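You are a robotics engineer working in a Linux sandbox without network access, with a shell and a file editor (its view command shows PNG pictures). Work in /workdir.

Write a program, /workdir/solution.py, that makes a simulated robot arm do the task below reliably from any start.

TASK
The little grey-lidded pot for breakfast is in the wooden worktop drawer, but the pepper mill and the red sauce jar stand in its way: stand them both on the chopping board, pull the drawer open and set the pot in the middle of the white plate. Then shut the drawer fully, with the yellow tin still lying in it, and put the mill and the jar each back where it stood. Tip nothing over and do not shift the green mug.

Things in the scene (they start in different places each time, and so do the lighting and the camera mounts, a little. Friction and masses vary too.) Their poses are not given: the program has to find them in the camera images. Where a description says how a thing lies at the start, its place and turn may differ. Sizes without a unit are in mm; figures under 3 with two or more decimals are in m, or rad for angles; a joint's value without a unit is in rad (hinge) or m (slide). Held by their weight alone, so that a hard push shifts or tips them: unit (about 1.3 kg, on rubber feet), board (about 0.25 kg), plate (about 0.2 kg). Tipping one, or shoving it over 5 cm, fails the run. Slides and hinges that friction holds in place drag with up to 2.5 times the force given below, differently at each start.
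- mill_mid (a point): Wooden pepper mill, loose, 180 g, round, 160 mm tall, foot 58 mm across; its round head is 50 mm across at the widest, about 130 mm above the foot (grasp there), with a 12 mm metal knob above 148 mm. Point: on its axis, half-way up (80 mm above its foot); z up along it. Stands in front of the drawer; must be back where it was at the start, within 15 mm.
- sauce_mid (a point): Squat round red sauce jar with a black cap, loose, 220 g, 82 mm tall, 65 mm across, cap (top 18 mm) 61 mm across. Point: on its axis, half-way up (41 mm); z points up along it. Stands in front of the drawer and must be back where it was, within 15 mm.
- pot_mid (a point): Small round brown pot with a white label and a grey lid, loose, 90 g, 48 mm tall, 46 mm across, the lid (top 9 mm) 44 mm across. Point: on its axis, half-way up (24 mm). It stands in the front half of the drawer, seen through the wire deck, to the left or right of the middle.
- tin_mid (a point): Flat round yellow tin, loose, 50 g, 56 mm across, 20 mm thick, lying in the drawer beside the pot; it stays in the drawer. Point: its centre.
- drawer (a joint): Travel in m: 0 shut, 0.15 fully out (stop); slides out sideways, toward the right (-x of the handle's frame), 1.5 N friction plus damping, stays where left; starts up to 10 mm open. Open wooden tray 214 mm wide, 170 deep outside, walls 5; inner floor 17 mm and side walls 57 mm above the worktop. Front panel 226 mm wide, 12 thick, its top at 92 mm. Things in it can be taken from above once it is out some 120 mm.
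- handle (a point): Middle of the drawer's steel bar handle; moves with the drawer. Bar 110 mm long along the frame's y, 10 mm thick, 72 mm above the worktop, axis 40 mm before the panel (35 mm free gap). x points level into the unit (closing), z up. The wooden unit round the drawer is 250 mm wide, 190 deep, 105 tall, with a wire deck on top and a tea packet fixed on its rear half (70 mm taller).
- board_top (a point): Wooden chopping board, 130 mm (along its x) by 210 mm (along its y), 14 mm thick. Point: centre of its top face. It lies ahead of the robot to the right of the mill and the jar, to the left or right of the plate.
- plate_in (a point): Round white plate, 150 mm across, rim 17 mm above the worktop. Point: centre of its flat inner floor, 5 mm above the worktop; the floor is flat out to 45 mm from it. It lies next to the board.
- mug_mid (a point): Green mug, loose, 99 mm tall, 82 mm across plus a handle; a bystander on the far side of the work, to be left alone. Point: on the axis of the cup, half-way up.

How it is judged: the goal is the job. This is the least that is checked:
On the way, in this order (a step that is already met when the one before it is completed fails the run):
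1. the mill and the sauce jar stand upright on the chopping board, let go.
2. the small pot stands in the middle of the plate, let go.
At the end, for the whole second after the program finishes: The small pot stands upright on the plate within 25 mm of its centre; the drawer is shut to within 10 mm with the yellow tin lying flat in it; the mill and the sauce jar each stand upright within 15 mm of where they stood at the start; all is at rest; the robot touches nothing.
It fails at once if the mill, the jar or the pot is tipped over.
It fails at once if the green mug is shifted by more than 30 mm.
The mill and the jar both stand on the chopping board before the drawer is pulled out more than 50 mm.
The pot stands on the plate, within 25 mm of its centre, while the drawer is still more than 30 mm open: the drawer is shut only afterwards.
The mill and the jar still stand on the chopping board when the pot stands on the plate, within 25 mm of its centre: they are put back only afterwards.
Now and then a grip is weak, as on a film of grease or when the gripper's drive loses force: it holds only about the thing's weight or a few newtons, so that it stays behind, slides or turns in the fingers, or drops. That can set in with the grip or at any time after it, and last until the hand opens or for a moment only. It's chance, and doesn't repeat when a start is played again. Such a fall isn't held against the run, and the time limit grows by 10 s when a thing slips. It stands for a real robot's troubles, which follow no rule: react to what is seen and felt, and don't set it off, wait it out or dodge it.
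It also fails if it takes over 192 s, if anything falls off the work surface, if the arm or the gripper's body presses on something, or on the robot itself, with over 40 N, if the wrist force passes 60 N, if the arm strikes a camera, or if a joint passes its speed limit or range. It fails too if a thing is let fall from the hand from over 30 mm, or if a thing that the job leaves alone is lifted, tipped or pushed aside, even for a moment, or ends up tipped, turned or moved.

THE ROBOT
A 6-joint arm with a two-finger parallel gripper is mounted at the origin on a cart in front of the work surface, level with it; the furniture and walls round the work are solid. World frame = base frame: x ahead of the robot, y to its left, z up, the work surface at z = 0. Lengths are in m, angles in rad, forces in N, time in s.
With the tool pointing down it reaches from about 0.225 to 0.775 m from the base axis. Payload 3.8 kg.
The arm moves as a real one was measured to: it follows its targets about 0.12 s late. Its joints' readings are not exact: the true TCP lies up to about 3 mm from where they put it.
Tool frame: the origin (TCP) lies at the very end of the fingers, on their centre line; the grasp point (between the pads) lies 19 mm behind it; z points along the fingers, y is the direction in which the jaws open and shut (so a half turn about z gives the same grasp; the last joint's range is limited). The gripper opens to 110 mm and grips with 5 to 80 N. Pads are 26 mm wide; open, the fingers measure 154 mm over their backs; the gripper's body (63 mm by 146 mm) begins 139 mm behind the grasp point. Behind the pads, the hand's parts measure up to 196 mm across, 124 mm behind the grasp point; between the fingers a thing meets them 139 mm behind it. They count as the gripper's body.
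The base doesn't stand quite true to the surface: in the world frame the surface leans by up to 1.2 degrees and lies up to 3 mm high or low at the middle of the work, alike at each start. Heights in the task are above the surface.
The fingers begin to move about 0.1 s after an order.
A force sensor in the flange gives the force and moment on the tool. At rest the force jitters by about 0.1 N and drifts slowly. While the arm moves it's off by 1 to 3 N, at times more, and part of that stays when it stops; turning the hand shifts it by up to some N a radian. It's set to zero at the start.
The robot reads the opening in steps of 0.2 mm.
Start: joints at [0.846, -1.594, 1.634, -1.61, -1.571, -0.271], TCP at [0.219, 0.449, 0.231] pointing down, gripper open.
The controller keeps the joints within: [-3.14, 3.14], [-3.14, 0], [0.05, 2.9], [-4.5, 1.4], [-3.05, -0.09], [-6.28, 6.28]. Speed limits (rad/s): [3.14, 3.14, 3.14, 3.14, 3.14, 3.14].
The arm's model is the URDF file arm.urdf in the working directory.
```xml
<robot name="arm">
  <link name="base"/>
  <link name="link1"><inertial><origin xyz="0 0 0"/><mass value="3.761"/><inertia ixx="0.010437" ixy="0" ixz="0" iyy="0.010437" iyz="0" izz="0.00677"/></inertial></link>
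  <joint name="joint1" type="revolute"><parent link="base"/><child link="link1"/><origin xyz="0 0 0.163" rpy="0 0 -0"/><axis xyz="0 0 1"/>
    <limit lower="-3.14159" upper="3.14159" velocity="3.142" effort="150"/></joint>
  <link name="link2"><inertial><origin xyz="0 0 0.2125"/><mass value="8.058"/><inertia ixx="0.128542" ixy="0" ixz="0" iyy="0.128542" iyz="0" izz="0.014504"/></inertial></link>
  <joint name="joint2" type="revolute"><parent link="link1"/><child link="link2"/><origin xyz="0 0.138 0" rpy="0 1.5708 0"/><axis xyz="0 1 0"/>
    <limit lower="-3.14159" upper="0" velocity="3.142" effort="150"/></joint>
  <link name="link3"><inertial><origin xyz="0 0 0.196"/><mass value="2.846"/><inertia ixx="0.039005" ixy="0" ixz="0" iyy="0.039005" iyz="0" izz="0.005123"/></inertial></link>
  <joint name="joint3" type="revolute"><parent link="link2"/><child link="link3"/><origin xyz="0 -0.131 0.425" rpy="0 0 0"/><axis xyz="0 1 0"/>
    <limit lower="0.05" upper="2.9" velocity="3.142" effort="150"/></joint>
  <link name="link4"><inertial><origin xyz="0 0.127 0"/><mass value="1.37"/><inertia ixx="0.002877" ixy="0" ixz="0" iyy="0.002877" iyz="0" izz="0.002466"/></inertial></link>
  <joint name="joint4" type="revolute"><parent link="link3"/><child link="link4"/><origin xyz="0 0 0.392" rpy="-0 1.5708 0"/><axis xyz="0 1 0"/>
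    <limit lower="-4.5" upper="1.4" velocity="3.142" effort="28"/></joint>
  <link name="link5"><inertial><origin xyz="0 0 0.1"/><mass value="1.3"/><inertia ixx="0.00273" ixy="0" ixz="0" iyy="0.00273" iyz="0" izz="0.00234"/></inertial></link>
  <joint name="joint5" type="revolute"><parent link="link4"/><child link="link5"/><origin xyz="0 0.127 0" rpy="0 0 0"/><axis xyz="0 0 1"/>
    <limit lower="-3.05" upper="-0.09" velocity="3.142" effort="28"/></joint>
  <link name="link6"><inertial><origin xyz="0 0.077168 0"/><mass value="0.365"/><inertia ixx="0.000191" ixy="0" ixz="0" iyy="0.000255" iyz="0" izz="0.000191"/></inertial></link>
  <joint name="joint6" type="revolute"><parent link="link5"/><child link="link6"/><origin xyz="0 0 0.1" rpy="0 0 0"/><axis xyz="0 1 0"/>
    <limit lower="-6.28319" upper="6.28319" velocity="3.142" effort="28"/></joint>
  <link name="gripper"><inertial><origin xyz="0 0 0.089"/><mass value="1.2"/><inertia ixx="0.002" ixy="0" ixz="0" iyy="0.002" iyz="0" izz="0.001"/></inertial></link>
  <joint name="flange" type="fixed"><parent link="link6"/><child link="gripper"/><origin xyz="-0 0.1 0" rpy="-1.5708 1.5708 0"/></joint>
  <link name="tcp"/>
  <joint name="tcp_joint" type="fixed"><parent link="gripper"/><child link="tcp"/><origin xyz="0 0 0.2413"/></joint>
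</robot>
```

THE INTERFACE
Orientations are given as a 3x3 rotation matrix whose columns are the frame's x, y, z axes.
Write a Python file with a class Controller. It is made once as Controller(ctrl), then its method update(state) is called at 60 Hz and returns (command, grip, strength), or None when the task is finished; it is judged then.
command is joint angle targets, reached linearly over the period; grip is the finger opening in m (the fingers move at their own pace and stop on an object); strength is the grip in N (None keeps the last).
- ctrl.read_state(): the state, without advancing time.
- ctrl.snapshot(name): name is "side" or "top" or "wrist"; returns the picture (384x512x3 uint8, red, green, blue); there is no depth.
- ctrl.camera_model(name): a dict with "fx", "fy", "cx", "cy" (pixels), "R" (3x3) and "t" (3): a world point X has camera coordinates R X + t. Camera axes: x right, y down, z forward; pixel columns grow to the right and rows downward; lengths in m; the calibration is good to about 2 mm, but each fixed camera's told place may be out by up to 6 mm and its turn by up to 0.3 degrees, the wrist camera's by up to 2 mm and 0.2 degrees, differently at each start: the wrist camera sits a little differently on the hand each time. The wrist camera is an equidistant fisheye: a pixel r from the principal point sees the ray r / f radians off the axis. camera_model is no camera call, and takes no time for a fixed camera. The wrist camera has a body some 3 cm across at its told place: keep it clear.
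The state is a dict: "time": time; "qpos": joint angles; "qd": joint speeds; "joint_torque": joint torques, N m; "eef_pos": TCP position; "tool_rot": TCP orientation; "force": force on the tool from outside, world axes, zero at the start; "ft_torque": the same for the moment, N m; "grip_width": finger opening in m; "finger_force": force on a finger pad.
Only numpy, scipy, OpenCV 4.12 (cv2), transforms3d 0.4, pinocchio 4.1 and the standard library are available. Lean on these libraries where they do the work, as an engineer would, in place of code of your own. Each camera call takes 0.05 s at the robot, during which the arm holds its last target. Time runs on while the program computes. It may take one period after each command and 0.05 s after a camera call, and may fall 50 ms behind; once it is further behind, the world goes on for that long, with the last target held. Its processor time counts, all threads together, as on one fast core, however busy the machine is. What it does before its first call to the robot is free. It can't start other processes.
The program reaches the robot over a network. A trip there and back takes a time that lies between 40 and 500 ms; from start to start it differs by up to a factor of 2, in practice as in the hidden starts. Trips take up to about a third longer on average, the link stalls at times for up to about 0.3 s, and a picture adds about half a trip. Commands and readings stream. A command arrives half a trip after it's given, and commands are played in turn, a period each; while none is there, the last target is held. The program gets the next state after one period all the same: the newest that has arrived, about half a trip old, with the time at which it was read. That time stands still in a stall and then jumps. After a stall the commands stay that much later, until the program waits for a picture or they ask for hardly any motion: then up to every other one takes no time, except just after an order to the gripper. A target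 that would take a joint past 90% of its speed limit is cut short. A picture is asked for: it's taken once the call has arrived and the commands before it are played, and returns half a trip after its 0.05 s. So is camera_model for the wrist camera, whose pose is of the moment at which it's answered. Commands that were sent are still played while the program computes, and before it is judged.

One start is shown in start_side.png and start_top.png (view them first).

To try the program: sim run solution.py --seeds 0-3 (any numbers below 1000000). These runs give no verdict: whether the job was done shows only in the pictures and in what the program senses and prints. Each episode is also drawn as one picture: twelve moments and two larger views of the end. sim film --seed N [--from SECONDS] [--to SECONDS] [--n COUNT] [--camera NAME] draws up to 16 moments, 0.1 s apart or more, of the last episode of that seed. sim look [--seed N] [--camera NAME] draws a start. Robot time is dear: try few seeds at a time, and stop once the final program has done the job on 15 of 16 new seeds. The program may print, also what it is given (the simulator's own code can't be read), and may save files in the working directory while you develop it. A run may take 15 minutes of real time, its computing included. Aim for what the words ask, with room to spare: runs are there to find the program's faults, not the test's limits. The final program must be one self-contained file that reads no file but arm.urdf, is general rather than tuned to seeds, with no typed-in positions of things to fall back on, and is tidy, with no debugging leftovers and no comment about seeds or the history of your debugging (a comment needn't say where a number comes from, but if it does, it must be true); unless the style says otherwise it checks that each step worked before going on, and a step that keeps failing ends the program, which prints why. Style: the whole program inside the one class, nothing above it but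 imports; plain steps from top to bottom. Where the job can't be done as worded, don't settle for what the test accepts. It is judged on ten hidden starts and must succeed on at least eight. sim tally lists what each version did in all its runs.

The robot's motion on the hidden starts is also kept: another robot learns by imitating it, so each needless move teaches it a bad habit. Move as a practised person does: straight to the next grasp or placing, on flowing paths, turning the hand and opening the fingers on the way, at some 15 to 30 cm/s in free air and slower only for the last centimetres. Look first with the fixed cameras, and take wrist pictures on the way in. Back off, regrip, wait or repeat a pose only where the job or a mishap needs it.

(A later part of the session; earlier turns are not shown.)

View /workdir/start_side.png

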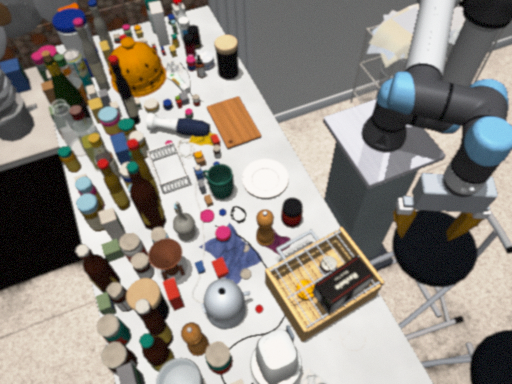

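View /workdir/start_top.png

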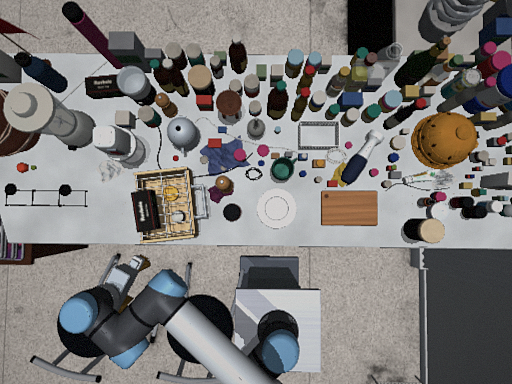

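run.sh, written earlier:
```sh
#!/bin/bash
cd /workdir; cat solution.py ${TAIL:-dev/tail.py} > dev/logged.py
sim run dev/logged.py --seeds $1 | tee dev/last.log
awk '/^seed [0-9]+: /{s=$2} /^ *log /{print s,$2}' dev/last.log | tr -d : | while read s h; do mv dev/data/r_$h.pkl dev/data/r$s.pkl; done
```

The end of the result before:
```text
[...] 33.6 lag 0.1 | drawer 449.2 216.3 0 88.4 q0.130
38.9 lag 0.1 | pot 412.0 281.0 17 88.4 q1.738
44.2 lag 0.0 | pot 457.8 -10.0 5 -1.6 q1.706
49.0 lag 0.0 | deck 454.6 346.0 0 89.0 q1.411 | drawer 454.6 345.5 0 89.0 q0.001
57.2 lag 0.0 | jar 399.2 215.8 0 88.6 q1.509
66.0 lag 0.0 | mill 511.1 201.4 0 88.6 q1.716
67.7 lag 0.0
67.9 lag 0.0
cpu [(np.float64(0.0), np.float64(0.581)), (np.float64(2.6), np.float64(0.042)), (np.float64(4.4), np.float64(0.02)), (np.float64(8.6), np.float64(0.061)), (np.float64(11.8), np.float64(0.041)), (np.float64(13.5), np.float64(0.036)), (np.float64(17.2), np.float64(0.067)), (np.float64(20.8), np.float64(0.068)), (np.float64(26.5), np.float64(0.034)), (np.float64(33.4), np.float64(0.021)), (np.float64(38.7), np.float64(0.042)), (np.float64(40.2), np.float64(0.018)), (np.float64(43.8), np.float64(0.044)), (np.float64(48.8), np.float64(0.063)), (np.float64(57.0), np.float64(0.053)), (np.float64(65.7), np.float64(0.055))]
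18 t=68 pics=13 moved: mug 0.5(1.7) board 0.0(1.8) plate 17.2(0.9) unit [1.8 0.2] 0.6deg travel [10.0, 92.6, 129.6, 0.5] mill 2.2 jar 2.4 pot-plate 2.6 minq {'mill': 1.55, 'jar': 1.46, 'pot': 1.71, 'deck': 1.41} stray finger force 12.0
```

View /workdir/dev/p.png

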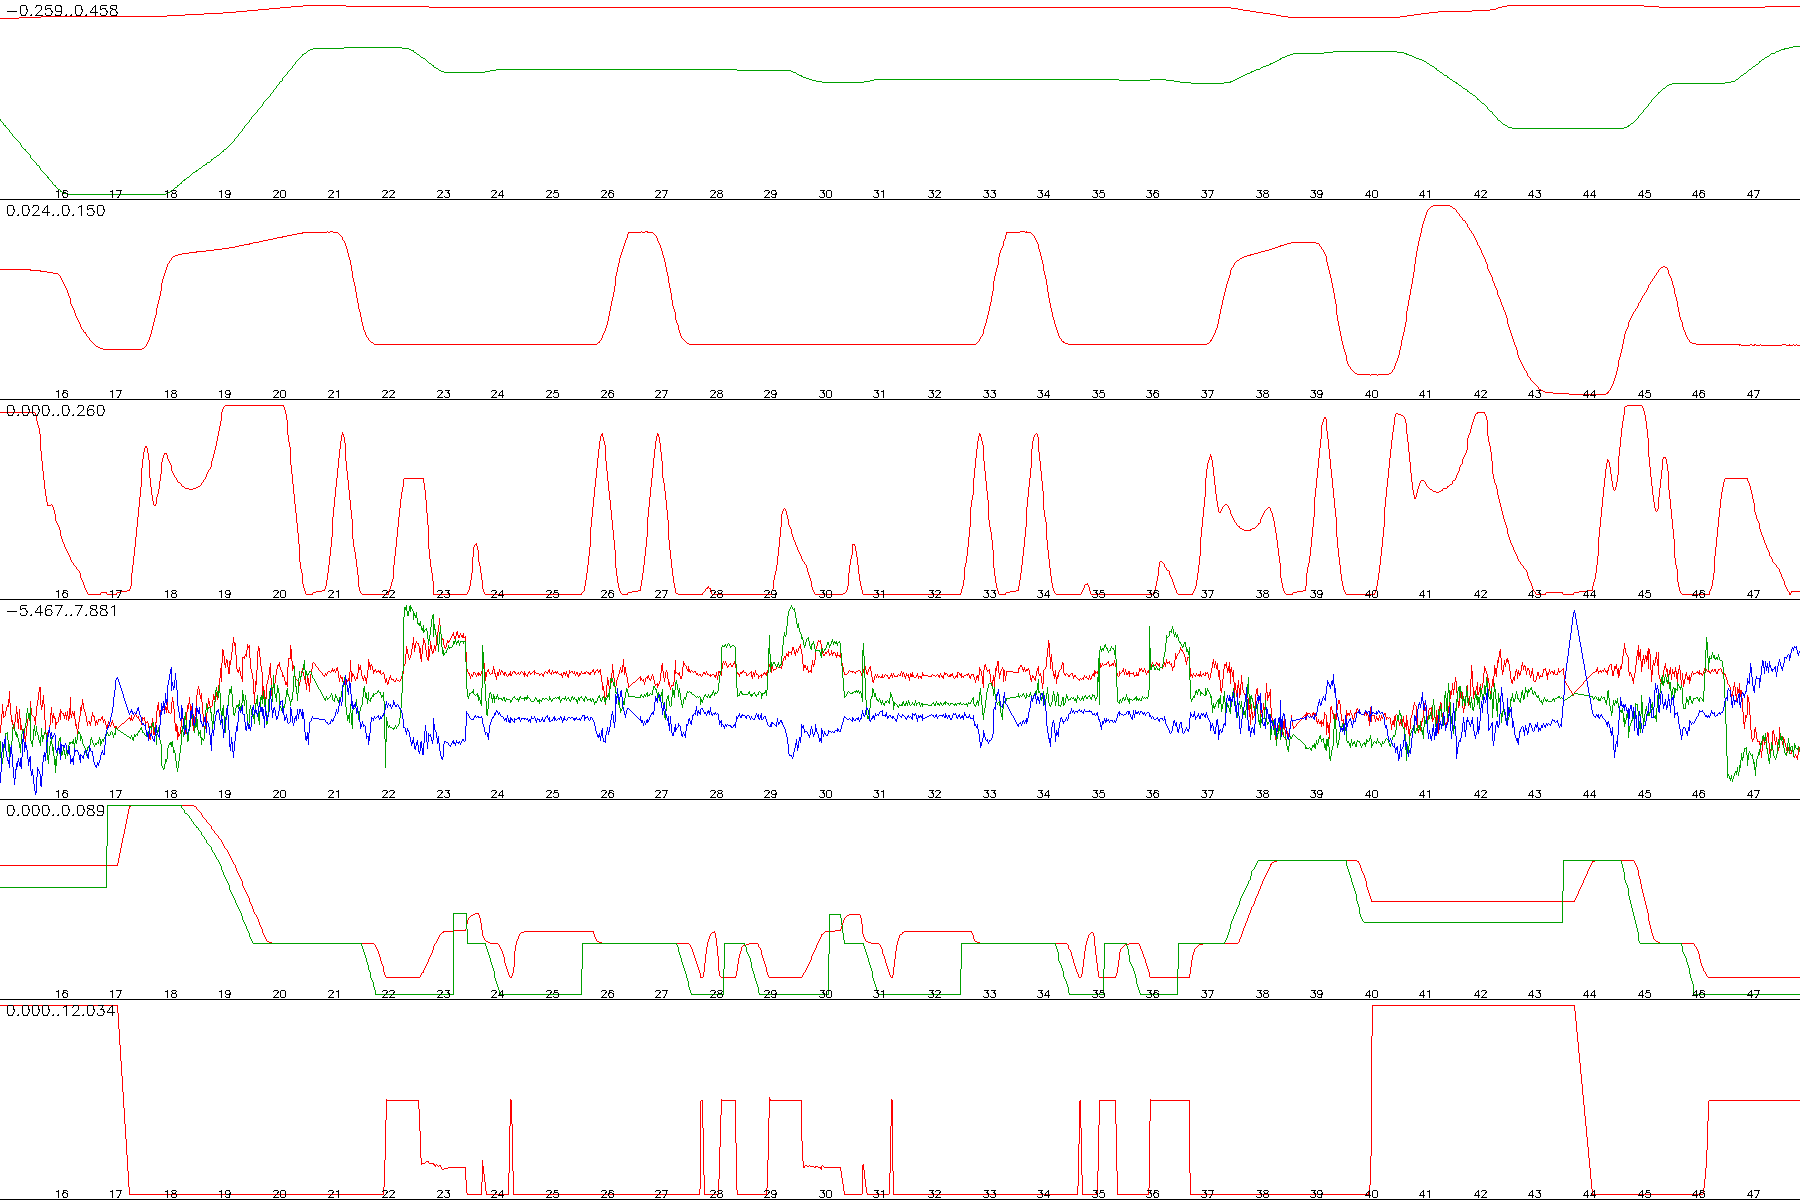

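```bash
cd /workdir; wc solution.py; awk 'length>120' solution.py | wc -l; cat solution.py | sed -n 1,330p
```

```bash
cd /workdir; sed -n 331,900p solution.py; cat dev/run.sh
```

```text
  749  4441 39799 solution.py
1
from types import SimpleNamespace

import cv2
import numpy as np
import pinocchio as pin
from scipy.ndimage import gaussian_filter1d, uniform_filter1d
from scipy.spatial import ConvexHull


class Controller:
    """Clears the mill and the jar, fetches the pot from the drawer, and tidies up again.

    A pose is (x, y, z, yaw) in the worktop's frame. The hand always points down; its yaw is the
    side on which the wrist camera sits, and the jaws open across that direction. A round thing's
    pose is that of its foot, with the yaw at which the hand would like to hold it.
    Steps are generators that yield once per control period.
    """

    DT = 1 / 60
    WORKTOP_SLOPE = (-0.003, -0.0085)   # dz/dx and dz/dy in the base frame, measured by touch
    HAND_TWIST = 0.019                  # the hand's true turn about its z axis beyond its reading
    SPEED, ACCELERATION = 0.26, 0.8
    BOARD_TOP, PLATE_FLOOR, DRAWER_FLOOR = 0.014, 0.005, 0.017
    BAR_OUT, BAR_GRASP, BAR_OPENING, BAR_WIDTH = 0.040, 0.057, 0.024, 0.008
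    DRAWER_OPEN = (0.122, 0.143)        # far enough to reach the pot; just short of the stop
    GRIP_FORCE, BAR_FORCE = 12.0, 6.0
    TOLERANCE, TRIES = 0.010, 6

    def __init__(self, ctrl):
        cv2.setNumThreads(1)
        self.model = pin.buildModelFromUrdf("arm.urdf")
        self.data = self.model.createData()
        self.tcp = self.model.getFrameId("tcp")
        up = np.array([-self.WORKTOP_SLOPE[0], -self.WORKTOP_SLOPE[1], 1.0])
        self.worktop = pin.Quaternion.FromTwoVectors(np.array([0.0, 0.0, 1.0]), up).matrix()
        self.shapes = self.make_shapes()
        # grasp: height of the fingertips above the foot; hang: the same once the thing has slid as far
        # as it can without falling out; width: what the jaws read on it; speed: how fast it is carried;
        # match: the score that a wrist picture must reach when the thing could be anywhere
        self.things = dict(
            mill=SimpleNamespace(height=0.160, radius=0.029, grasp=0.108, hang=0.146,
                                 width=0.046, opening=0.080, speed=0.22, match=1.3),
            jar=SimpleNamespace(height=0.082, radius=0.033, grasp=0.040, hang=0.080,
                                width=0.0605, opening=0.089, speed=0.25, match=1.3),
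            pot=SimpleNamespace(height=0.048, radius=0.023, grasp=0.020, hang=0.048,
                                width=0.044, opening=0.063, speed=0.25, match=1.43))
        self.at = {}            # pose of everything seen so far
        self.travel = 0.005     # how far the drawer is out; it starts up to 10 mm open
        self.held = None

        self.ctrl = ctrl
        self.state = ctrl.read_state()
        self.q = np.array(self.state["qpos"], float)
        self.target = self.hand()
        self.grip, self.strength = 0.110, self.GRIP_FORCE
        self.steps = self.job()

    def update(self, state):
        self.state = state
        try:
            next(self.steps)
        except StopIteration:
            print("Done.")
            return None
        except RuntimeError as why:
            print("Stopped:", why)
            return None
        return self.q.copy(), self.grip, self.strength

    # ---------------------------------------------------------------- the job

    def job(self):
        self.survey()

        yield from self.approach("mill")
        self.measure_mill()
        mill_home = self.at["mill"]
        yield from self.move_thing("mill", self.board_spot(0.060))

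        yield from self.approach("jar")
        self.measure("jar", self.area(self.at["jar"], 0.02, 0.02, 0.002))
        jar_home = self.at["jar"]
        yield from self.move_thing("jar", self.board_spot(-0.027))

        yield from self.open_drawer()

        yield from self.approach("pot")
        self.measure("pot", self.drawer_floor())
        plate_middle = np.r_[self.at["plate"][:2], self.PLATE_FLOOR, self.bar_pose(0)[3]]
        yield from self.move_thing("pot", plate_middle)

        yield from self.shut_drawer()

        yield from self.move_thing("jar", jar_home)
        yield from self.move_thing("mill", mill_home)

        yield from self.follow([self.target + [0, 0, 0.08, 0]])
        yield from self.settle()

    def survey(self):
        """Find everything with the top camera."""
        self.calibrate_wrist()
        view = self.look("top")
        self.require(view, "unit", self.in_reach(0.008, np.pi / 2 + np.arange(-0.3, 0.31, 0.15)), turn=0.13)
        self.require(view, "board", self.in_reach(0.012, np.arange(-0.6, 0.61, 0.2)), turn=0.13)
        self.require(view, "mug", self.in_reach(0.005))
        turned = self.area(self.at["mug"], 0, 0, 1, np.arange(0, 2 * np.pi, 0.1))
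        self.at["mug"] = turned[np.argmax(self.colour_score(view, "mug_handle", turned))]
        self.require(view, "plate", self.in_reach(0.004))
        self.require(view, "pot", self.drawer_floor())
        in_front = self.area(self.offset(self.at["unit"], -0.16), 0.10, 0.15, 0.003)
        in_front = in_front[(self.support(in_front) == 0) & (self.gap(in_front, self.at["mug"]) > 0.05)]
        self.require(view, "mill", in_front)
        self.require(view, "jar", in_front)

    def measure(self, name, places):
        if not any(self.find(self.look("wrist"), name, places, least=1.2) for _ in range(self.TRIES)):
            raise RuntimeError(f"cannot see the {name} from close by")

    def measure_mill(self):
        """The first close look also shows how far off the top camera is, for everything it saw."""
        rough = self.at["mill"]
        self.measure("mill", self.area(rough, 0.02, 0.02, 0.002))
        for name in self.at.keys() - {"mill"}:
            self.at[name] = self.at[name] + (self.at["mill"] - rough)

    def board_spot(self, away):
        """A place on the board's long axis, `away` from its centre on the side far from the drawer."""
        side = np.sign(self.distance(self.offset(self.at["board"], 0, 0.1), self.at["unit"])
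                       - self.distance(self.at["board"], self.at["unit"]))
        return np.r_[self.offset(self.at["board"], 0, side * away, self.BOARD_TOP)[:3], self.at["unit"][3]]

    # ---------------------------------------------------------------- picking and placing

    def move_thing(self, name, goal):
        """Stand a thing at the goal; pick it up again if it slips or ends up off the mark."""
        for _ in range(self.TRIES):
            place = None
            if (yield from self.pick(name)):
                place = yield from self.carry(name, goal)
            if place is None or not (yield from self.let_go(name, place)):
                print(f"The {name} got away; looking for it.")
                yield from self.recover(name)
            if np.linalg.norm((self.at[name] - goal)[:3]) < self.TOLERANCE:
                return
        raise RuntimeError(f"could not put the {name} in its place in {self.TRIES} tries")

    def grasp_pose(self, name, foot):
        """The hand's pose round a thing standing there, turned aside if the fingers need the room."""
        thing = self.things[name]
        poses = foot + np.array([[0, 0, thing.grasp, turn] for turn in (0, -0.6, 0.6, -1.1, 1.1, -1.57)])
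        return poses[np.argmax(np.minimum(self.finger_room(poses, thing.opening, name), 0.003))]

    def approach(self, name):
        """Go to just above a thing, from where the wrist camera has a clear view of it."""
        thing = self.things[name]
        above = self.grasp_pose(name, self.at[name])
        above[2] = max(self.at[name][2] + thing.height + 0.03, 0.125)
        above[2] = self.clear_height(above[None], thing.opening)[0]
        yield from self.go(above, thing.opening)
        yield from self.pause(0.12)

    def pick(self, name):
        thing = self.things[name]
        grasp = self.grasp_pose(name, self.at[name])
        if self.finger_room(grasp[None], thing.opening, name)[0] < -0.005:
            raise RuntimeError(f"there is no room for the fingers round the {name}")
        yield from self.go(grasp, thing.opening)
        return (yield from self.close_on(thing.width, self.GRIP_FORCE))

    def carry(self, name, goal):
        """Carry the gripped thing off and set it down; returns where, or None if it is lost on the way.

        If the grip gives way while the thing is being lifted, it is put back for a fresh grasp.
        """
        thing = self.things[name]
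        origin, start, end = self.at[name], self.target, self.grasp_pose(name, goal)
        width = self.state["grip_width"]
        load = [self.state["force"][2]]

        def closed_in():
            return width - self.state["grip_width"]

        def pushed_up():
            return self.state["force"][2] - np.median(load)

        def lost():
            if self.state["finger_force"] > 0.5:
                self.at[name] = self.hand()
                return False
            return closed_in() > 0.005

        def amiss():
            load.append(self.state["force"][2])
            slipping = lost() or abs(closed_in()) > 0.0015 or self.state["finger_force"] < 0.8 * self.GRIP_FORCE
            if slipping:
                self.strength = 3 * self.GRIP_FORCE
            return slipping or (self.distance(self.target, end) < 0.01 and pushed_up() > 6)

        self.held = name
        halted = yield from self.go(end, until=amiss)
        yield from self.settle()
        if halted and not lost():
            print(f"The {name} may have slid in the fingers; feeling for the ground with it.")
            if self.distance(self.target, start) < 0.03:
                goal, end = origin, start
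            if self.distance(self.target, end) > 0.03:
                yield from self.go(end + [0, 0, thing.hang - thing.grasp, 0], until=lost)
            else:
                yield from self.follow([np.r_[end[:2], self.target[2], end[3]]], until=lost)
            yield from self.settle()
        self.strength = self.GRIP_FORCE
        while not lost() and self.target[2] > end[2] - 0.002:
            high = self.target[2] > end[2] + 0.003
            if pushed_up() > (4.0 if high else 1.5):
                break
            yield from self.step(self.target - [0, 0, (0.012 if high else 0.004) * self.DT, 0])
        self.held = None
        return None if lost() else goal

    def let_go(self, name, place):
        """Open the fingers and check in the wrist picture that the thing stands between them."""
        self.at[name] = place
        view = yield from self.open_and_look(self.things[name].opening)
        if not self.find(view, name, self.area(place, 0.02, 0.02, 0.002), least=1.2):
            return False
        if self.distance(self.at[name], place) < 0.005:     # no more than it may still be rocking
            self.at[name] = place
        return self.distance(self.at[name], place) < self.TOLERANCE

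    def recover(self, name):
        """Look for a thing that got away, on whatever may carry it now."""
        self.at[name] = np.r_[self.at[name][:2], self.support(self.at[name]), self.at[name][3]]
        if self.state["finger_force"] > 0.5:
            yield from self.open_to(self.things[name].opening)
        yield from self.approach(name)
        yield from self.settle()
        places = self.area(self.at[name], 0.1, 0.1, 0.002)
        places[:, 2] = self.support(places)
        if not self.find(self.look("wrist"), name, places, least=self.things[name].match):
            raise RuntimeError(f"the {name} got away and is not standing anywhere near")

    def support(self, poses):
        """Height of what lies under a place: worktop, board, plate or drawer floor."""
        drawer = self.offset(self.at["unit"], 0.095 - self.travel)
        return np.select([self.gap(poses, self.at["board"], 0.065, 0.105) < 0,
                          self.gap(poses, self.at["plate"]) < 0.075,
                          self.gap(poses, drawer, 0.085, 0.107) < 0],
                         [self.BOARD_TOP, self.PLATE_FLOOR, self.DRAWER_FLOOR], 0.0)

    # ---------------------------------------------------------------- the drawer

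    def open_drawer(self):
        """Pull the drawer out as far as there is room; fingers still shut on the bar tell that it came."""
        view = yield from self.look_at_handle()
        if not (self.measure_unit(view, 0.012, 0.07) and self.measure_travel(view, -0.002, 0.013)):
            raise RuntimeError("cannot see the drawer")
        travels = np.linspace(*self.DRAWER_OPEN, 22)
        room = self.finger_room(np.array([self.bar_pose(travel) for travel in travels]), self.BAR_OPENING)
        wanted = travels[np.argmax(np.minimum(room, 0.008) + 0.01 * travels)]
        for _ in range(self.TRIES):
            yield from self.slide_drawer(wanted)
            travel = self.distance(self.target, self.bar_pose(0)) - self.bar_slack()
            self.at["pot"] = self.offset(self.at["pot"], self.travel - travel)
            self.travel = travel
            yield from self.open_to(max(self.BAR_OPENING, self.state["grip_width"] + 0.008))
            if self.travel > wanted - 0.003:
                return
            print("The drawer stayed behind.")
        raise RuntimeError("could not open the drawer")

    def shut_drawer(self):
        """Push the drawer in until it is felt to stop, and check it in the wrist picture."""
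        inward = np.array([np.cos(self.at["unit"][3]), np.sin(self.at["unit"][3]), 0])
        for _ in range(self.TRIES):
            if (yield from self.slide_drawer(0.002)):
                drag = []
                for travel in np.arange(0.002, -0.006, -0.005 * self.DT):
                    drag.append(-self.state["force"] @ inward)
                    if len(drag) > 12 and np.mean(drag[-3:]) > np.median(drag) + 2:
                        break
                    yield from self.step(self.bar_pose(travel))
            self.travel = (self.bar_pose(0) - self.target)[:3] @ inward + self.bar_slack()
            view = yield from self.open_and_look(max(self.BAR_OPENING, self.state["grip_width"] + 0.008))
            if self.travel < 0.01:
                seen = self.measure_unit(view, 0.006, 0.02) and self.measure_travel(view, -0.003, 0.03)
                if seen and self.travel < 0.004:
                    return
            print("The drawer is not shut yet.")
        raise RuntimeError("could not shut the drawer")

    def slide_drawer(self, travel):
        """Take the handle and move the drawer; False, and stop, if it forces the fingers apart."""
        yield from self.take_handle()
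        if (yield from self.follow([self.bar_pose(travel)], speed=0.16, until=lambda: self.bar_slack() > 0.002)):
            yield from self.settle()
            return False
        return True

    def look_at_handle(self):
        yield from self.go(self.bar_pose(self.travel) + [0, 0, 0.075, 0], self.BAR_OPENING)
        yield from self.pause(0.12)
        return self.look("wrist")

    def take_handle(self):
        for _ in range(self.TRIES):
            yield from self.go(self.bar_pose(self.travel), self.BAR_OPENING)
            if (yield from self.close_on(self.BAR_WIDTH, self.BAR_FORCE)):
                return
            print("The handle is not in the fingers.")
            view = yield from self.look_at_handle()
            self.measure_travel(view, max(self.travel - 0.03, -0.002), min(self.travel + 0.03, 0.152))
        raise RuntimeError("could not take hold of the handle")

    def bar_slack(self):
        """How far the drawer lags behind the hand if it has forced the fingers apart."""
        return max(self.state["grip_width"] - self.BAR_WIDTH, 0) / 2

    def bar_pose(self, travel):
        return self.offset(self.at["unit"], -self.BAR_OUT - travel, 0, self.BAR_GRASP) - [0, 0, 0, np.pi / 2]

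    def drawer_floor(self):
        return self.area(self.offset(self.at["unit"], 0.07 - self.travel, 0, self.DRAWER_FLOOR), 0.04, 0.08, 0.002)

    def measure_unit(self, view, reach, turn):
        self.at["unit"], match = self.fit(view, "deck", self.at["unit"], reach, turn)
        return match > 0.8

    def measure_travel(self, view, least, most):
        travels = np.arange(least, most, 0.0005)
```

```text
        scores = self.score(view, "drawer", np.array([self.offset(self.at["unit"], -travel) for travel in travels]))
        self.travel = travels[np.argmax(scores)]
        return scores.max() > 0.8

    # ---------------------------------------------------------------- fingers

    def close_on(self, width, strength):
        """Close gently, and tell whether the fingers come to rest on something of this width.

        They are sent only a little further, so that they don't snap after a thing that slips out.
        """
        self.strength = strength
        shut = max(width - 0.010, 0)
        while self.grip > shut:
            self.grip = max(self.grip - 0.09 * self.DT, shut)
            yield
        readings = {}
        for _ in range(90):
            readings[self.state["time"]] = self.state["grip_width"]
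            recent = list(readings.values())[-4:]
            fits = abs(recent[-1] - width) < 0.005
            if len(recent) == 4 and np.ptp(recent) < 0.0005 and fits and self.state["finger_force"] > 1:
                break
            yield
        return fits

    def open_to(self, opening):
        self.grip = opening
        for _ in range(120):
            if self.state["grip_width"] > opening - 0.006:
                return
            yield
        raise RuntimeError("the fingers do not open")

    def open_and_look(self, opening):
        """Take a wrist picture while the fingers finish opening."""
        self.grip = opening
        yield from self.pause(0.2)
        view = self.look("wrist")
        yield from self.open_to(opening)
        return view

    # ---------------------------------------------------------------- arm motion

    def go(self, goal, opening=None, until=None):
        """Move the hand to a pose in one sweep, over or round whatever is in the way."""
        if self.distance(self.target, goal) < 0.025 and abs(goal[3] - self.target[3]) < 0.2 and not self.held:
            path = [np.r_[goal[:2], max(goal[2], self.target[2] - 0.015), goal[3]], goal]
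        else:
            path = [*self.route(goal, opening), goal]
        speed = self.things[self.held].speed if self.held else self.SPEED
        return (yield from self.follow(path, opening, speed, until))

    def route(self, goal, opening):
        """Of a fan of curves between here and the goal, the best: short, and low if there is a load."""
        start, span = self.target, self.distance(self.target, goal) + 1e-6
        s = np.linspace(0, 1, int(span / 0.008) + 3)
        line = start + s[:, None] * (goal - start)
        turned = np.minimum(s * max(span / 0.22, 1), 1)
        line[:, 3] = start[3] + turned ** 2 * (3 - 2 * turned) * (goal[3] - start[3])
        aside = np.array([start[1] - goal[1], goal[0] - start[0], 0, 0]) / span
        bends = np.array([0, -0.1, 0.1, -0.2, 0.2, -0.3, 0.3]) * min(span, 0.45)
        bulges = np.array([3 * s * (1 - s) * (a * (1 - s) + b * s) for a in bends for b in bends])
        curves = line + bulges[..., None] * aside

        heights = self.clear_height(curves, opening)
        curves[..., 2] = [self.taut(s, height) for height in heights]
        cost = np.linalg.norm(np.diff(curves[..., :3], axis=1), axis=2).sum(1) + curves[:, 0, 2] + curves[:, -1, 2]
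        cost += (2.0 if self.held else 0.3) * curves[..., 2].mean(1) + 0.1 * np.abs(bulges).max(1)
        straying = np.maximum(self.outside_work_area(curves) + 0.025, 0)
        return curves[np.argmin(cost + 20 * (straying - straying[0]).max(1))]

    def outside_work_area(self, poses):
        """Signed distance from the stretch of worktop that the drawer, the board and the plate span."""
        corners = [self.offset(self.at["unit"], x, y) for x in (-0.15, 0.19) for y in (-0.12, 0.12)]
        corners += [self.offset(self.at["board"], x, y) for x in (-0.065, 0.065) for y in (-0.105, 0.105)]
        corners += [self.offset(self.at["plate"] + [0, 0, 0, turn], 0.075) for turn in np.arange(8) * np.pi / 4]
        sides = ConvexHull(np.array(corners)[:, :2]).equations
        return (poses[..., :2] @ sides[:, :2].T + sides[:, 2]).max(-1)

    def clear_height(self, poses, opening):
        """The lowest height at which the hand passes each pose freely, however low its load hangs."""
        thing = self.things.get(self.held)
        heights = np.maximum(poses[..., 2], thing.hang + 0.01 if thing else 0.06)
        for gap, height in self.gaps(poses, thing.width if thing else max(self.grip, opening), self.held, thing):
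            near = gap < 0.012
            heights[near] = np.maximum(heights[near], height + (0.01 if thing else 0.02))
        return heights

    def finger_room(self, poses, opening, ignore=None):
        """The fingers' least distance from anything beside them, in each pose."""
        return np.min([np.where(height > poses[:, 2], gap, 1.0) for gap, height in self.gaps(poses, opening, ignore)], 0)

    def gaps(self, poses, opening, ignore, load=None):
        """For each part of the hand and each obstacle: their gap seen from above, for each pose, and
        the height of the fingertips at which the part would graze the obstacle's top."""
        # Upright cylinders: (offset along the jaws, radius, height of the underside above the tips)
        parts = [(0, load.radius, -load.hang)] if load else [(0, 0.015, 0.0)]
        for side in (-1, 1):
            parts += [(side * (opening / 2 + thickness - 0.013), 0.013, height)
                      for height, thickness in ((0.0, 0.012), (0.02, 0.022), (0.045, 0.033), (0.075, 0.043))]
        along, radius, underside = np.array(parts).T
        jaws = np.stack([-np.sin(poses[..., 3]), np.cos(poses[..., 3])], -1)
        centres = poses[..., :2] + np.multiply.outer(along, jaws)
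        for pose, half_x, half_y, rounding, top in self.obstacles(ignore):
            for gap, part_radius, part_underside in zip(self.gap(centres, pose, half_x, half_y), radius, underside):
                yield gap - rounding - part_radius, top - part_underside

    def obstacles(self, ignore):
        """Rounded boxes: (pose, half length, half width, corner radius, height of the top)."""
        unit = self.at["unit"]
        drawer = self.offset(unit, -self.travel)
        boxes = [(self.offset(unit, 0.095), 0.095, 0.125, 0, 0.105),
                 (self.offset(unit, 0.145), 0.045, 0.09, 0, 0.175),             # tea packet
                 (self.offset(drawer, 0.006), 0.006, 0.113, 0, 0.092),          # front panel
                 (self.offset(drawer, 0.09, -0.1045), 0.09, 0.0025, 0, 0.057),  # side walls
                 (self.offset(drawer, 0.09, 0.1045), 0.09, 0.0025, 0, 0.057),
                 (self.offset(drawer, -0.02), 0.025, 0.06, 0, 0.077),           # handle
                 (self.at["board"], 0.065, 0.105, 0, self.BOARD_TOP),
                 (self.at["plate"], 0, 0, 0.075, 0.017),
                 (self.at["mug"], 0, 0, 0.044, 0.099),
                 (self.offset(self.at["mug"], 0.055), 0, 0, 0.02, 0.09)]        # its handle
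        return boxes + [(self.at[name], 0, 0, thing.radius, self.at[name][2] + thing.height)
                        for name, thing in self.things.items() if name != ignore]

    @staticmethod
    def taut(x, y):
        """The line that a string pulled tight over the points would take."""
        hull = [0]
        while hull[-1] < len(x) - 1:
            i = hull[-1]
            hull.append(i + 1 + int(np.argmax((y[i + 1:] - y[i]) / (x[i + 1:] - x[i]))))
        return np.interp(x, x[hull], y[hull])

    def follow(self, path, opening=None, speed=SPEED, until=None):
        """Run through waypoints, changing the opening on the way; True if `until` called a halt."""
        start, first_grip = self.target, self.grip
        poses = self.timed(np.array([start, *path]), speed, gentle=opening is None)
        away = np.linalg.norm(poses[:, :2] - start[:2], axis=1)
        change = np.clip(away / away[-1] * 2 - 0.3, 0, 1) if away[-1] > 0.025 else np.ones(len(poses))
        for i, pose in enumerate(poses):
            if until and until():
                yield from self.halt(poses, i - 1)
                return True
            if opening:
                self.grip = first_grip + change[i] * (opening - first_grip)
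            yield from self.step(pose)
        return False

    def halt(self, poses, index):
        """Brake along a path, and take back any descent that the arm has not made yet."""
        height = self.hand()[2]
        for ahead in np.cumsum(np.linspace(0.9, 0.1, 9)):
            pose = np.array([np.interp(index + ahead, range(len(poses)), column) for column in poses.T])
            pose[2] = max(pose[2], min(height, self.target[2] + 0.2 * self.DT))
            yield from self.step(pose)

    def timed(self, points, speed, gentle):
        """One pose per period along a polyline with rounded corners; if gentle, it ends slowly."""
        scale = np.array([1, 1, 1, 0.14])       # a radian of turn counts as 14 cm of travel
        along = np.r_[0, np.cumsum(np.linalg.norm(np.diff(points * scale, axis=0), axis=1) + 1e-9)]
        s = np.linspace(0, along[-1], int(along[-1] / 0.001) + 3)
        curve = np.stack([np.interp(s, along, column) for column in points.T], 1)
        curve = np.pad(curve, ((60, 60), (0, 0)), mode="reflect", reflect_type="odd")
        curve = gaussian_filter1d(curve, 13, axis=0)[60:-60]
        chords = np.diff(curve * scale, axis=0)
        ds = np.linalg.norm(chords, axis=1) + 1e-9
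        bend = np.linalg.norm(np.diff(chords / ds[:, None], axis=0), axis=1) / ds[1:]
        s = np.r_[0, np.cumsum(ds)]
        limit = np.minimum(speed, np.sqrt(1.3 * self.ACCELERATION / (np.r_[0, bend, 0] + 1e-6)))
        if gentle:
            limit = np.minimum(limit, 0.025 + 2.8 * (s[-1] - s))
        limit[[0, -1]] = 0
        gained = 2 * self.ACCELERATION * s      # squared speed gained by accelerating all the way
        rising = np.minimum.accumulate(limit ** 2 - gained) + gained
        falling = np.minimum.accumulate((limit ** 2 + gained)[::-1])[::-1] - gained
        v = np.sqrt(np.maximum(np.minimum(rising, falling), 0))
        t = np.r_[0, np.cumsum(2 * ds / (v[1:] + v[:-1] + 1e-9))]
        progress = np.interp(np.arange(-2, t[-1] / self.DT + 4) * self.DT, t, s)
        progress = uniform_filter1d(progress, 7, mode="nearest")
        return np.stack([np.interp(progress, s, column) for column in curve.T], 1)

    def step(self, pose):
        """Aim the hand at a pose for one period."""
        if np.linalg.norm(self.state["force"]) > 45:
            raise RuntimeError("the hand has run into something")
        c, s = np.cos(pose[3]), np.sin(pose[3])
        goal = pin.SE3(self.worktop @ [[-c, -s, 0], [-s, c, 0], [0, 0, -1]], self.worktop @ pose[:3])
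        for _ in range(3):
            jacobian = pin.computeFrameJacobian(self.model, self.data, self.q, self.tcp)
            pin.framesForwardKinematics(self.model, self.data, self.q)
            self.q = self.q + np.linalg.solve(jacobian, pin.log(self.data.oMf[self.tcp].actInv(goal)).vector)
        self.target = pose
        yield

    def pause(self, seconds):
        for _ in range(round(seconds / self.DT)):
            yield

    def settle(self):
        """Wait until the arm has caught up with its target."""
        for _ in range(40):
            if np.linalg.norm((self.hand() - self.target)[:3]) < 0.0006:
                return
            yield

    def hand(self):
        x_axis = self.worktop.T @ self.state["tool_rot"][:, 0]
        return np.r_[self.worktop.T @ self.state["eef_pos"], np.arctan2(-x_axis[1], -x_axis[0])]

    # ---------------------------------------------------------------- plane geometry

    @staticmethod
    def offset(pose, x, y=0.0, z=0.0):
        c, s = np.cos(pose[3]), np.sin(pose[3])
        return pose + [c * x - s * y, s * x + c * y, z, 0]

    @staticmethod
    def distance(a, b):
        return np.linalg.norm(a[:2] - b[:2])

    @staticmethod
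    def gap(points, pose, half_x=0.0, half_y=0.0):
        """Signed distance of points from a rectangle, seen from above."""
        c, s = np.cos(pose[3]), np.sin(pose[3])
        dx, dy = points[..., 0] - pose[0], points[..., 1] - pose[1]
        x, y = np.abs(c * dx + s * dy) - half_x, np.abs(c * dy - s * dx) - half_y
        return np.sqrt(np.maximum(x, 0) ** 2 + np.maximum(y, 0) ** 2) + np.minimum(np.maximum(x, y), 0)

    @staticmethod
    def area(pose, half_x, half_y, step, turns=(0.0,)):
        """A grid of poses round a pose, along its own axes."""
        xs, ys = (np.arange(-round(half / step), round(half / step) + 1) * step for half in (half_x, half_y))
        x, y, turn = (a.ravel() for a in np.meshgrid(xs, ys, turns))
        c, s = np.cos(pose[3]), np.sin(pose[3])
        return pose + np.c_[c * x - s * y, s * x + c * y, 0 * x, turn]

    def in_reach(self, step, turns=(0.0,)):
        poses = self.area(np.zeros(4), 0.775, 0.775, step, turns)
        return poses[(poses[:, 0] > 0.225) & (np.hypot(poses[:, 0], poses[:, 1]) < 0.775)]

    # ---------------------------------------------------------------- vision

    def calibrate_wrist(self):
        """Note how the wrist camera sits on the hand, so that a picture needs no second call."""
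        self.wrist = dict(self.ctrl.camera_model("wrist"))
        state = self.ctrl.read_state()
        self.wrist["t"] = self.wrist["t"] + self.wrist["R"] @ state["eef_pos"]
        self.wrist["R"] = self.wrist["R"] @ state["tool_rot"] @ pin.rpy.rpyToMatrix(0, 0, -self.HAND_TWIST)

    def look(self, camera):
        """Take a picture and turn it into maps of colours and of edge directions."""
        picture = self.ctrl.snapshot(camera)
        self.state = self.ctrl.read_state()
        if camera == "wrist":
            lens = self.wrist
            R = lens["R"] @ self.state["tool_rot"].T
            t = lens["t"] - R @ self.state["eef_pos"]
        else:
            lens = self.ctrl.camera_model(camera)
            R, t = lens["R"], lens["t"]
        return self.make_view(picture, R @ self.worktop, t, lens, camera == "wrist")

    @staticmethod
    def make_view(picture, R, t, lens, fisheye):
        # Take out haze and colour cast: the darkest things nearby are black, the worktop is white.
        small = picture[::4, ::4].astype(np.float32)
        white = np.percentile(small.reshape(-1, 3), 85, axis=0).astype(np.float32)
        haze = cv2.blur(cv2.erode(small.min(2), np.ones((31, 31))), (21, 21))
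        haze = cv2.resize(np.minimum(haze, haze.min() + 0.15 * white.mean()), picture.shape[1::-1])
        r, g, b = ((channel - haze) / (level - haze) for channel, level in zip(cv2.split(picture), white))

        def ramp(x, zero, one):
            return np.clip((x - zero) / (one - zero), 0, 1)
        high, low = np.maximum(np.maximum(r, g), b), np.minimum(np.minimum(r, g), b)
        red, green, bright = (np.abs(x) + 0.08 for x in (r, g, high))
        colours = dict(wood=ramp((r - b) / red, 0.15, 0.3) * ramp((g - b) / red, 0.04, 0.12),
                       black=ramp(high, 0.4, 0.18) * ramp(high - low, 0.12, 0.06),
                       grey=ramp((high - low) / bright, 0.3, 0.15) * ramp(high, 0.12, 0.25),
                       green=ramp((g - r) / green, 0.08, 0.22) * ramp((g - b) / green, -0.03, 0.05))
        colours["not_wood"] = 1 - colours["wood"]

        # Edge direction as a doubled angle, so that faint and strong, rising and falling edges count alike.
        gx, gy = ([cv2.Sobel(x, cv2.CV_32F, *order, scale=0.125) for x in (r, g, b)] for order in ((1, 0), (0, 1)))
        xx, yy, xy = (cv2.GaussianBlur(sum(map(np.multiply, *pair)), (3, 3), 0.6)
                      for pair in ((gx, gx), (gy, gy), (gx, gy)))
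        size = np.sqrt(xx + yy) + 1e-6
        gain = 1 / (size * (0.5 * size + cv2.GaussianBlur(size, (0, 0), 2.5) + 0.02))
        edges = cv2.merge([(xx - yy) * gain, 2 * xy * gain])
        soft = cv2.GaussianBlur(edges, (0, 0), 1.3 if fisheye else 0.8)
        return SimpleNamespace(R=R, t=t, lens=lens, fisheye=fisheye, colours=colours,
                               edges=edges if fisheye else soft, soft_edges=soft)

    def require(self, view, name, poses, turn=0.0):
        if not self.find(view, name, poses, turn):
            raise RuntimeError(f"cannot see the {name}")

    def find(self, view, name, poses, turn=0.0, least=1.0):
        """Fit a thing's shape at the likeliest few of many poses, and note the best if it matches well."""
        def in_chunks(score, *more):
            chunks = np.array_split(poses, 1 + len(poses) // 4000)
            return np.concatenate([score(view, name, chunk, *more) for chunk in chunks])
        scores = in_chunks(self.colour_score)
        if not turn:
            keep = scores >= 0.7 * scores.max()
            poses = poses[keep]
            scores = scores[keep] + in_chunks(self.outline_score, view.soft_edges)
        fits = []
        for _ in range(3):
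            guess = poses[np.argmax(scores)]
            fits.append(self.fit(view, name, guess, 0.014 if turn else 0.004, turn))
            scores[self.gap(poses, guess) < 0.012] = -1
        pose, match = max(fits, key=lambda fit: fit[1])
        if match > least:
            self.at[name] = pose
            return True
        return False

    def fit(self, view, name, pose, reach, turn=0.0):
        """The best pose near a guess, on ever finer grids, and its score."""
        step = 0.002 if view.fisheye else 0.004
        turns = int(np.ceil(turn / (8 * step)))
        for level in range(4):
            poses = self.area(pose, reach, reach, step, np.arange(-turns, turns + 1) * 8 * step)
            scores = self.score(view, name, poses, soft=level == 0)
            pose, reach, step, turns = poses[np.argmax(scores)], 2 * step, step / 2, min(turns, 2)
        return pose, scores.max()

    def score(self, view, name, poses, soft=False):
        """How well a shape matches in each pose: up to 1 for its colours and about 1 for its outline."""
        return (self.colour_score(view, name, poses)
                + self.outline_score(view, name, poses, view.soft_edges if soft else view.edges))

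    def colour_score(self, view, name, poses):
        return np.mean([cv2.remap(view.colours[colour], *self.project(view, points, poses), cv2.INTER_LINEAR).mean(1)
                        for colour, points in self.shapes[name].patches], axis=0)

    def outline_score(self, view, name, poses, edges):
        points, directions = np.hsplit(self.shapes[name].outline, 2)
        u, v = self.project(view, points, poses)
        du, dv = np.subtract(self.project(view, points + 0.002 * directions, poses), (u, v))
        seen = cv2.remap(edges, u, v, cv2.INTER_LINEAR)
        agreement = seen[..., 0] * (dv * dv - du * du) - seen[..., 1] * 2 * du * dv
        return (agreement / (du * du + dv * dv + 1e-9)).mean(1)

    @staticmethod
    def project(view, points, poses):
        """Pixel columns and rows, [pose, point], of a thing's points in each of its poses."""
        c, s = np.cos(poses[:, 3]), np.sin(poses[:, 3])
        points = np.float32(np.c_[points, np.ones(len(points))].T)
        rows = (np.c_[c * r[0] + s * r[1], c * r[1] - s * r[0], np.full_like(c, r[2]), poses[:, :3] @ r + t]
                for r, t in zip(view.R, view.t))
        x, y, z = (np.float32(row) @ points for row in rows)
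        if view.fisheye:
            off_axis = np.sqrt(x * x + y * y) + 1e-9
            zoom = np.arctan2(off_axis, z) / off_axis
        else:
            zoom = 1 / z
        fx, fy, cx, cy = (float(view.lens[key]) for key in ("fx", "fy", "cx", "cy"))
        return x * zoom * fx + cx, y * zoom * fy + cy

    @staticmethod
    def make_shapes():
        """What each thing shows from above: outline points with their direction, and coloured patches.

        Things have their origin under their middle. The unit's lies under the middle of its front,
        with x pointing into it, and the drawer's coincides with that when it is shut. The deck and the
        drawer are seen from above the handle, where the fingers hide most of their +y half.
        """
        def ring(radius, z, n=32):
            a = np.arange(n) * 2 * np.pi / n
            return np.c_[radius * np.cos(a), radius * np.sin(a), np.full(n, z), -np.sin(a), np.cos(a), np.zeros(n)]

        def lengthwise(x0, x1, ys, z, n):
            return np.array([(x, y, z, 1, 0, 0) for y in ys for x in np.linspace(x0, x1, n)])

        def crosswise(xs, y0, y1, z, n):
            return np.array([(x, y, z, 0, 1, 0) for x in xs for y in np.linspace(y0, y1, n)])

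        def both_edges(middles, half):
            return np.r_[np.subtract(middles, half), np.add(middles, half)]

        def rectangle(x, y, z, n):
            return [lengthwise(-0.9 * x, 0.9 * x, (-y, y), z, n), crosswise((-x, x), -0.9 * y, 0.9 * y, z, n)]

        def shape(outline, **patches):
            return SimpleNamespace(outline=np.vstack(outline),
                                   patches=[(colour, np.vstack(parts)[:, :3]) for colour, parts in patches.items()])

        wires, rods, walls = np.linspace(-0.1, 0.1, 7), (0.0095, 0.0955), (-0.121, 0.121)
        ear = lengthwise(0.052, 0.068, (-0.003, 0, 0.003), 0.07, 4)
        return dict(
            mill=shape([ring(0.025, 0.130), ring(0.006, 0.154, 16)],
                       wood=[ring(0.013, 0.148, 10), ring(0.02, 0.140, 10)], grey=[ring(0.001, 0.155, 4)]),
            jar=shape([ring(0.0305, 0.082), ring(0.0305, 0.064, 16)],
                      black=[ring(0.025, 0.082, 12), ring(0.01, 0.082, 4)]),
            pot=shape([ring(0.022, 0.048)], grey=[ring(0.017, 0.048, 12), ring(0.007, 0.048, 4)]),
            mug=shape([ring(0.041, 0.099)], green=[ring(0.035, 0.099, 12), ring(0.015, 0.099, 4)]),
            mug_handle=shape([ear], green=[ear]),
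            plate=shape([ring(0.045, 0.005, 40), ring(0.075, 0.017, 40)],
                        grey=[ring(0.03, 0.005, 6), ring(0.06, 0.012, 10)]),
            board=shape(rectangle(0.065, 0.105, 0.014, 12),
                        wood=rectangle(0.055, 0.095, 0.014, 4) + rectangle(0.025, 0.05, 0.014, 2),
                        grey=rectangle(0.075, 0.115, 0, 4)),
            unit=shape([lengthwise(0.02, 0.08, wires, 0.1025, 5), crosswise(rods, -0.083, 0.083, 0.1, 12),
                        lengthwise(0.005, 0.185, (-0.125, 0.125), 0.1, 12)],
                       wood=[lengthwise(0.005, 0.185, walls, 0.1, 8), crosswise([0], -0.1, 0.1, 0.092, 6)],
                       grey=[lengthwise(0.02, 0.17, (-0.14, 0.14), 0.1, 4), crosswise([-0.025], -0.1, 0.1, 0.092, 4)],
                       black=[crosswise((0.128, 0.163), -0.06, 0.04, 0.175, 4)]),       # tea packet
            deck=shape([lengthwise(0.02, 0.085, both_edges(wires, 0.0014), 0.1025, 4),
                        crosswise(both_edges(rods, 0.0017), -0.1, 0.1, 0.1, 12),
                        lengthwise(0.005, 0.185, both_edges(walls, 0.0045), 0.1025, 14)],
                       grey=[crosswise(rods, -0.11, -0.01, 0.1, 12)]),
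            drawer=shape([crosswise(both_edges(-0.04, 0.005), -0.045, 0.03, 0.072, 14),               # bar
                          lengthwise(-0.033, -0.01, both_edges(-0.0555, 0.0045), 0.072, 4),           # a post
                          crosswise((0, 0.011), -0.105, -0.01, 0.092, 8),                             # front panel
                          crosswise([0], -0.105, -0.01, 0.01, 8)],
                         wood=[crosswise([0.003], -0.105, -0.01, 0.01, 8)],
                         not_wood=[crosswise([-0.003], -0.105, -0.01, 0.01, 8)]))
#!/bin/bash
cd /workdir; cat solution.py ${TAIL:-dev/tail.py} > dev/logged.py
sim run dev/logged.py --seeds $1 | tee dev/last.log
awk '/^seed [0-9]+: /{s=$2} /^ *log /{print s,$2}' dev/last.log | tr -d : | uniq | while read s h; do mv dev/data/r_$h.pkl dev/data/r$s.pkl; done
```

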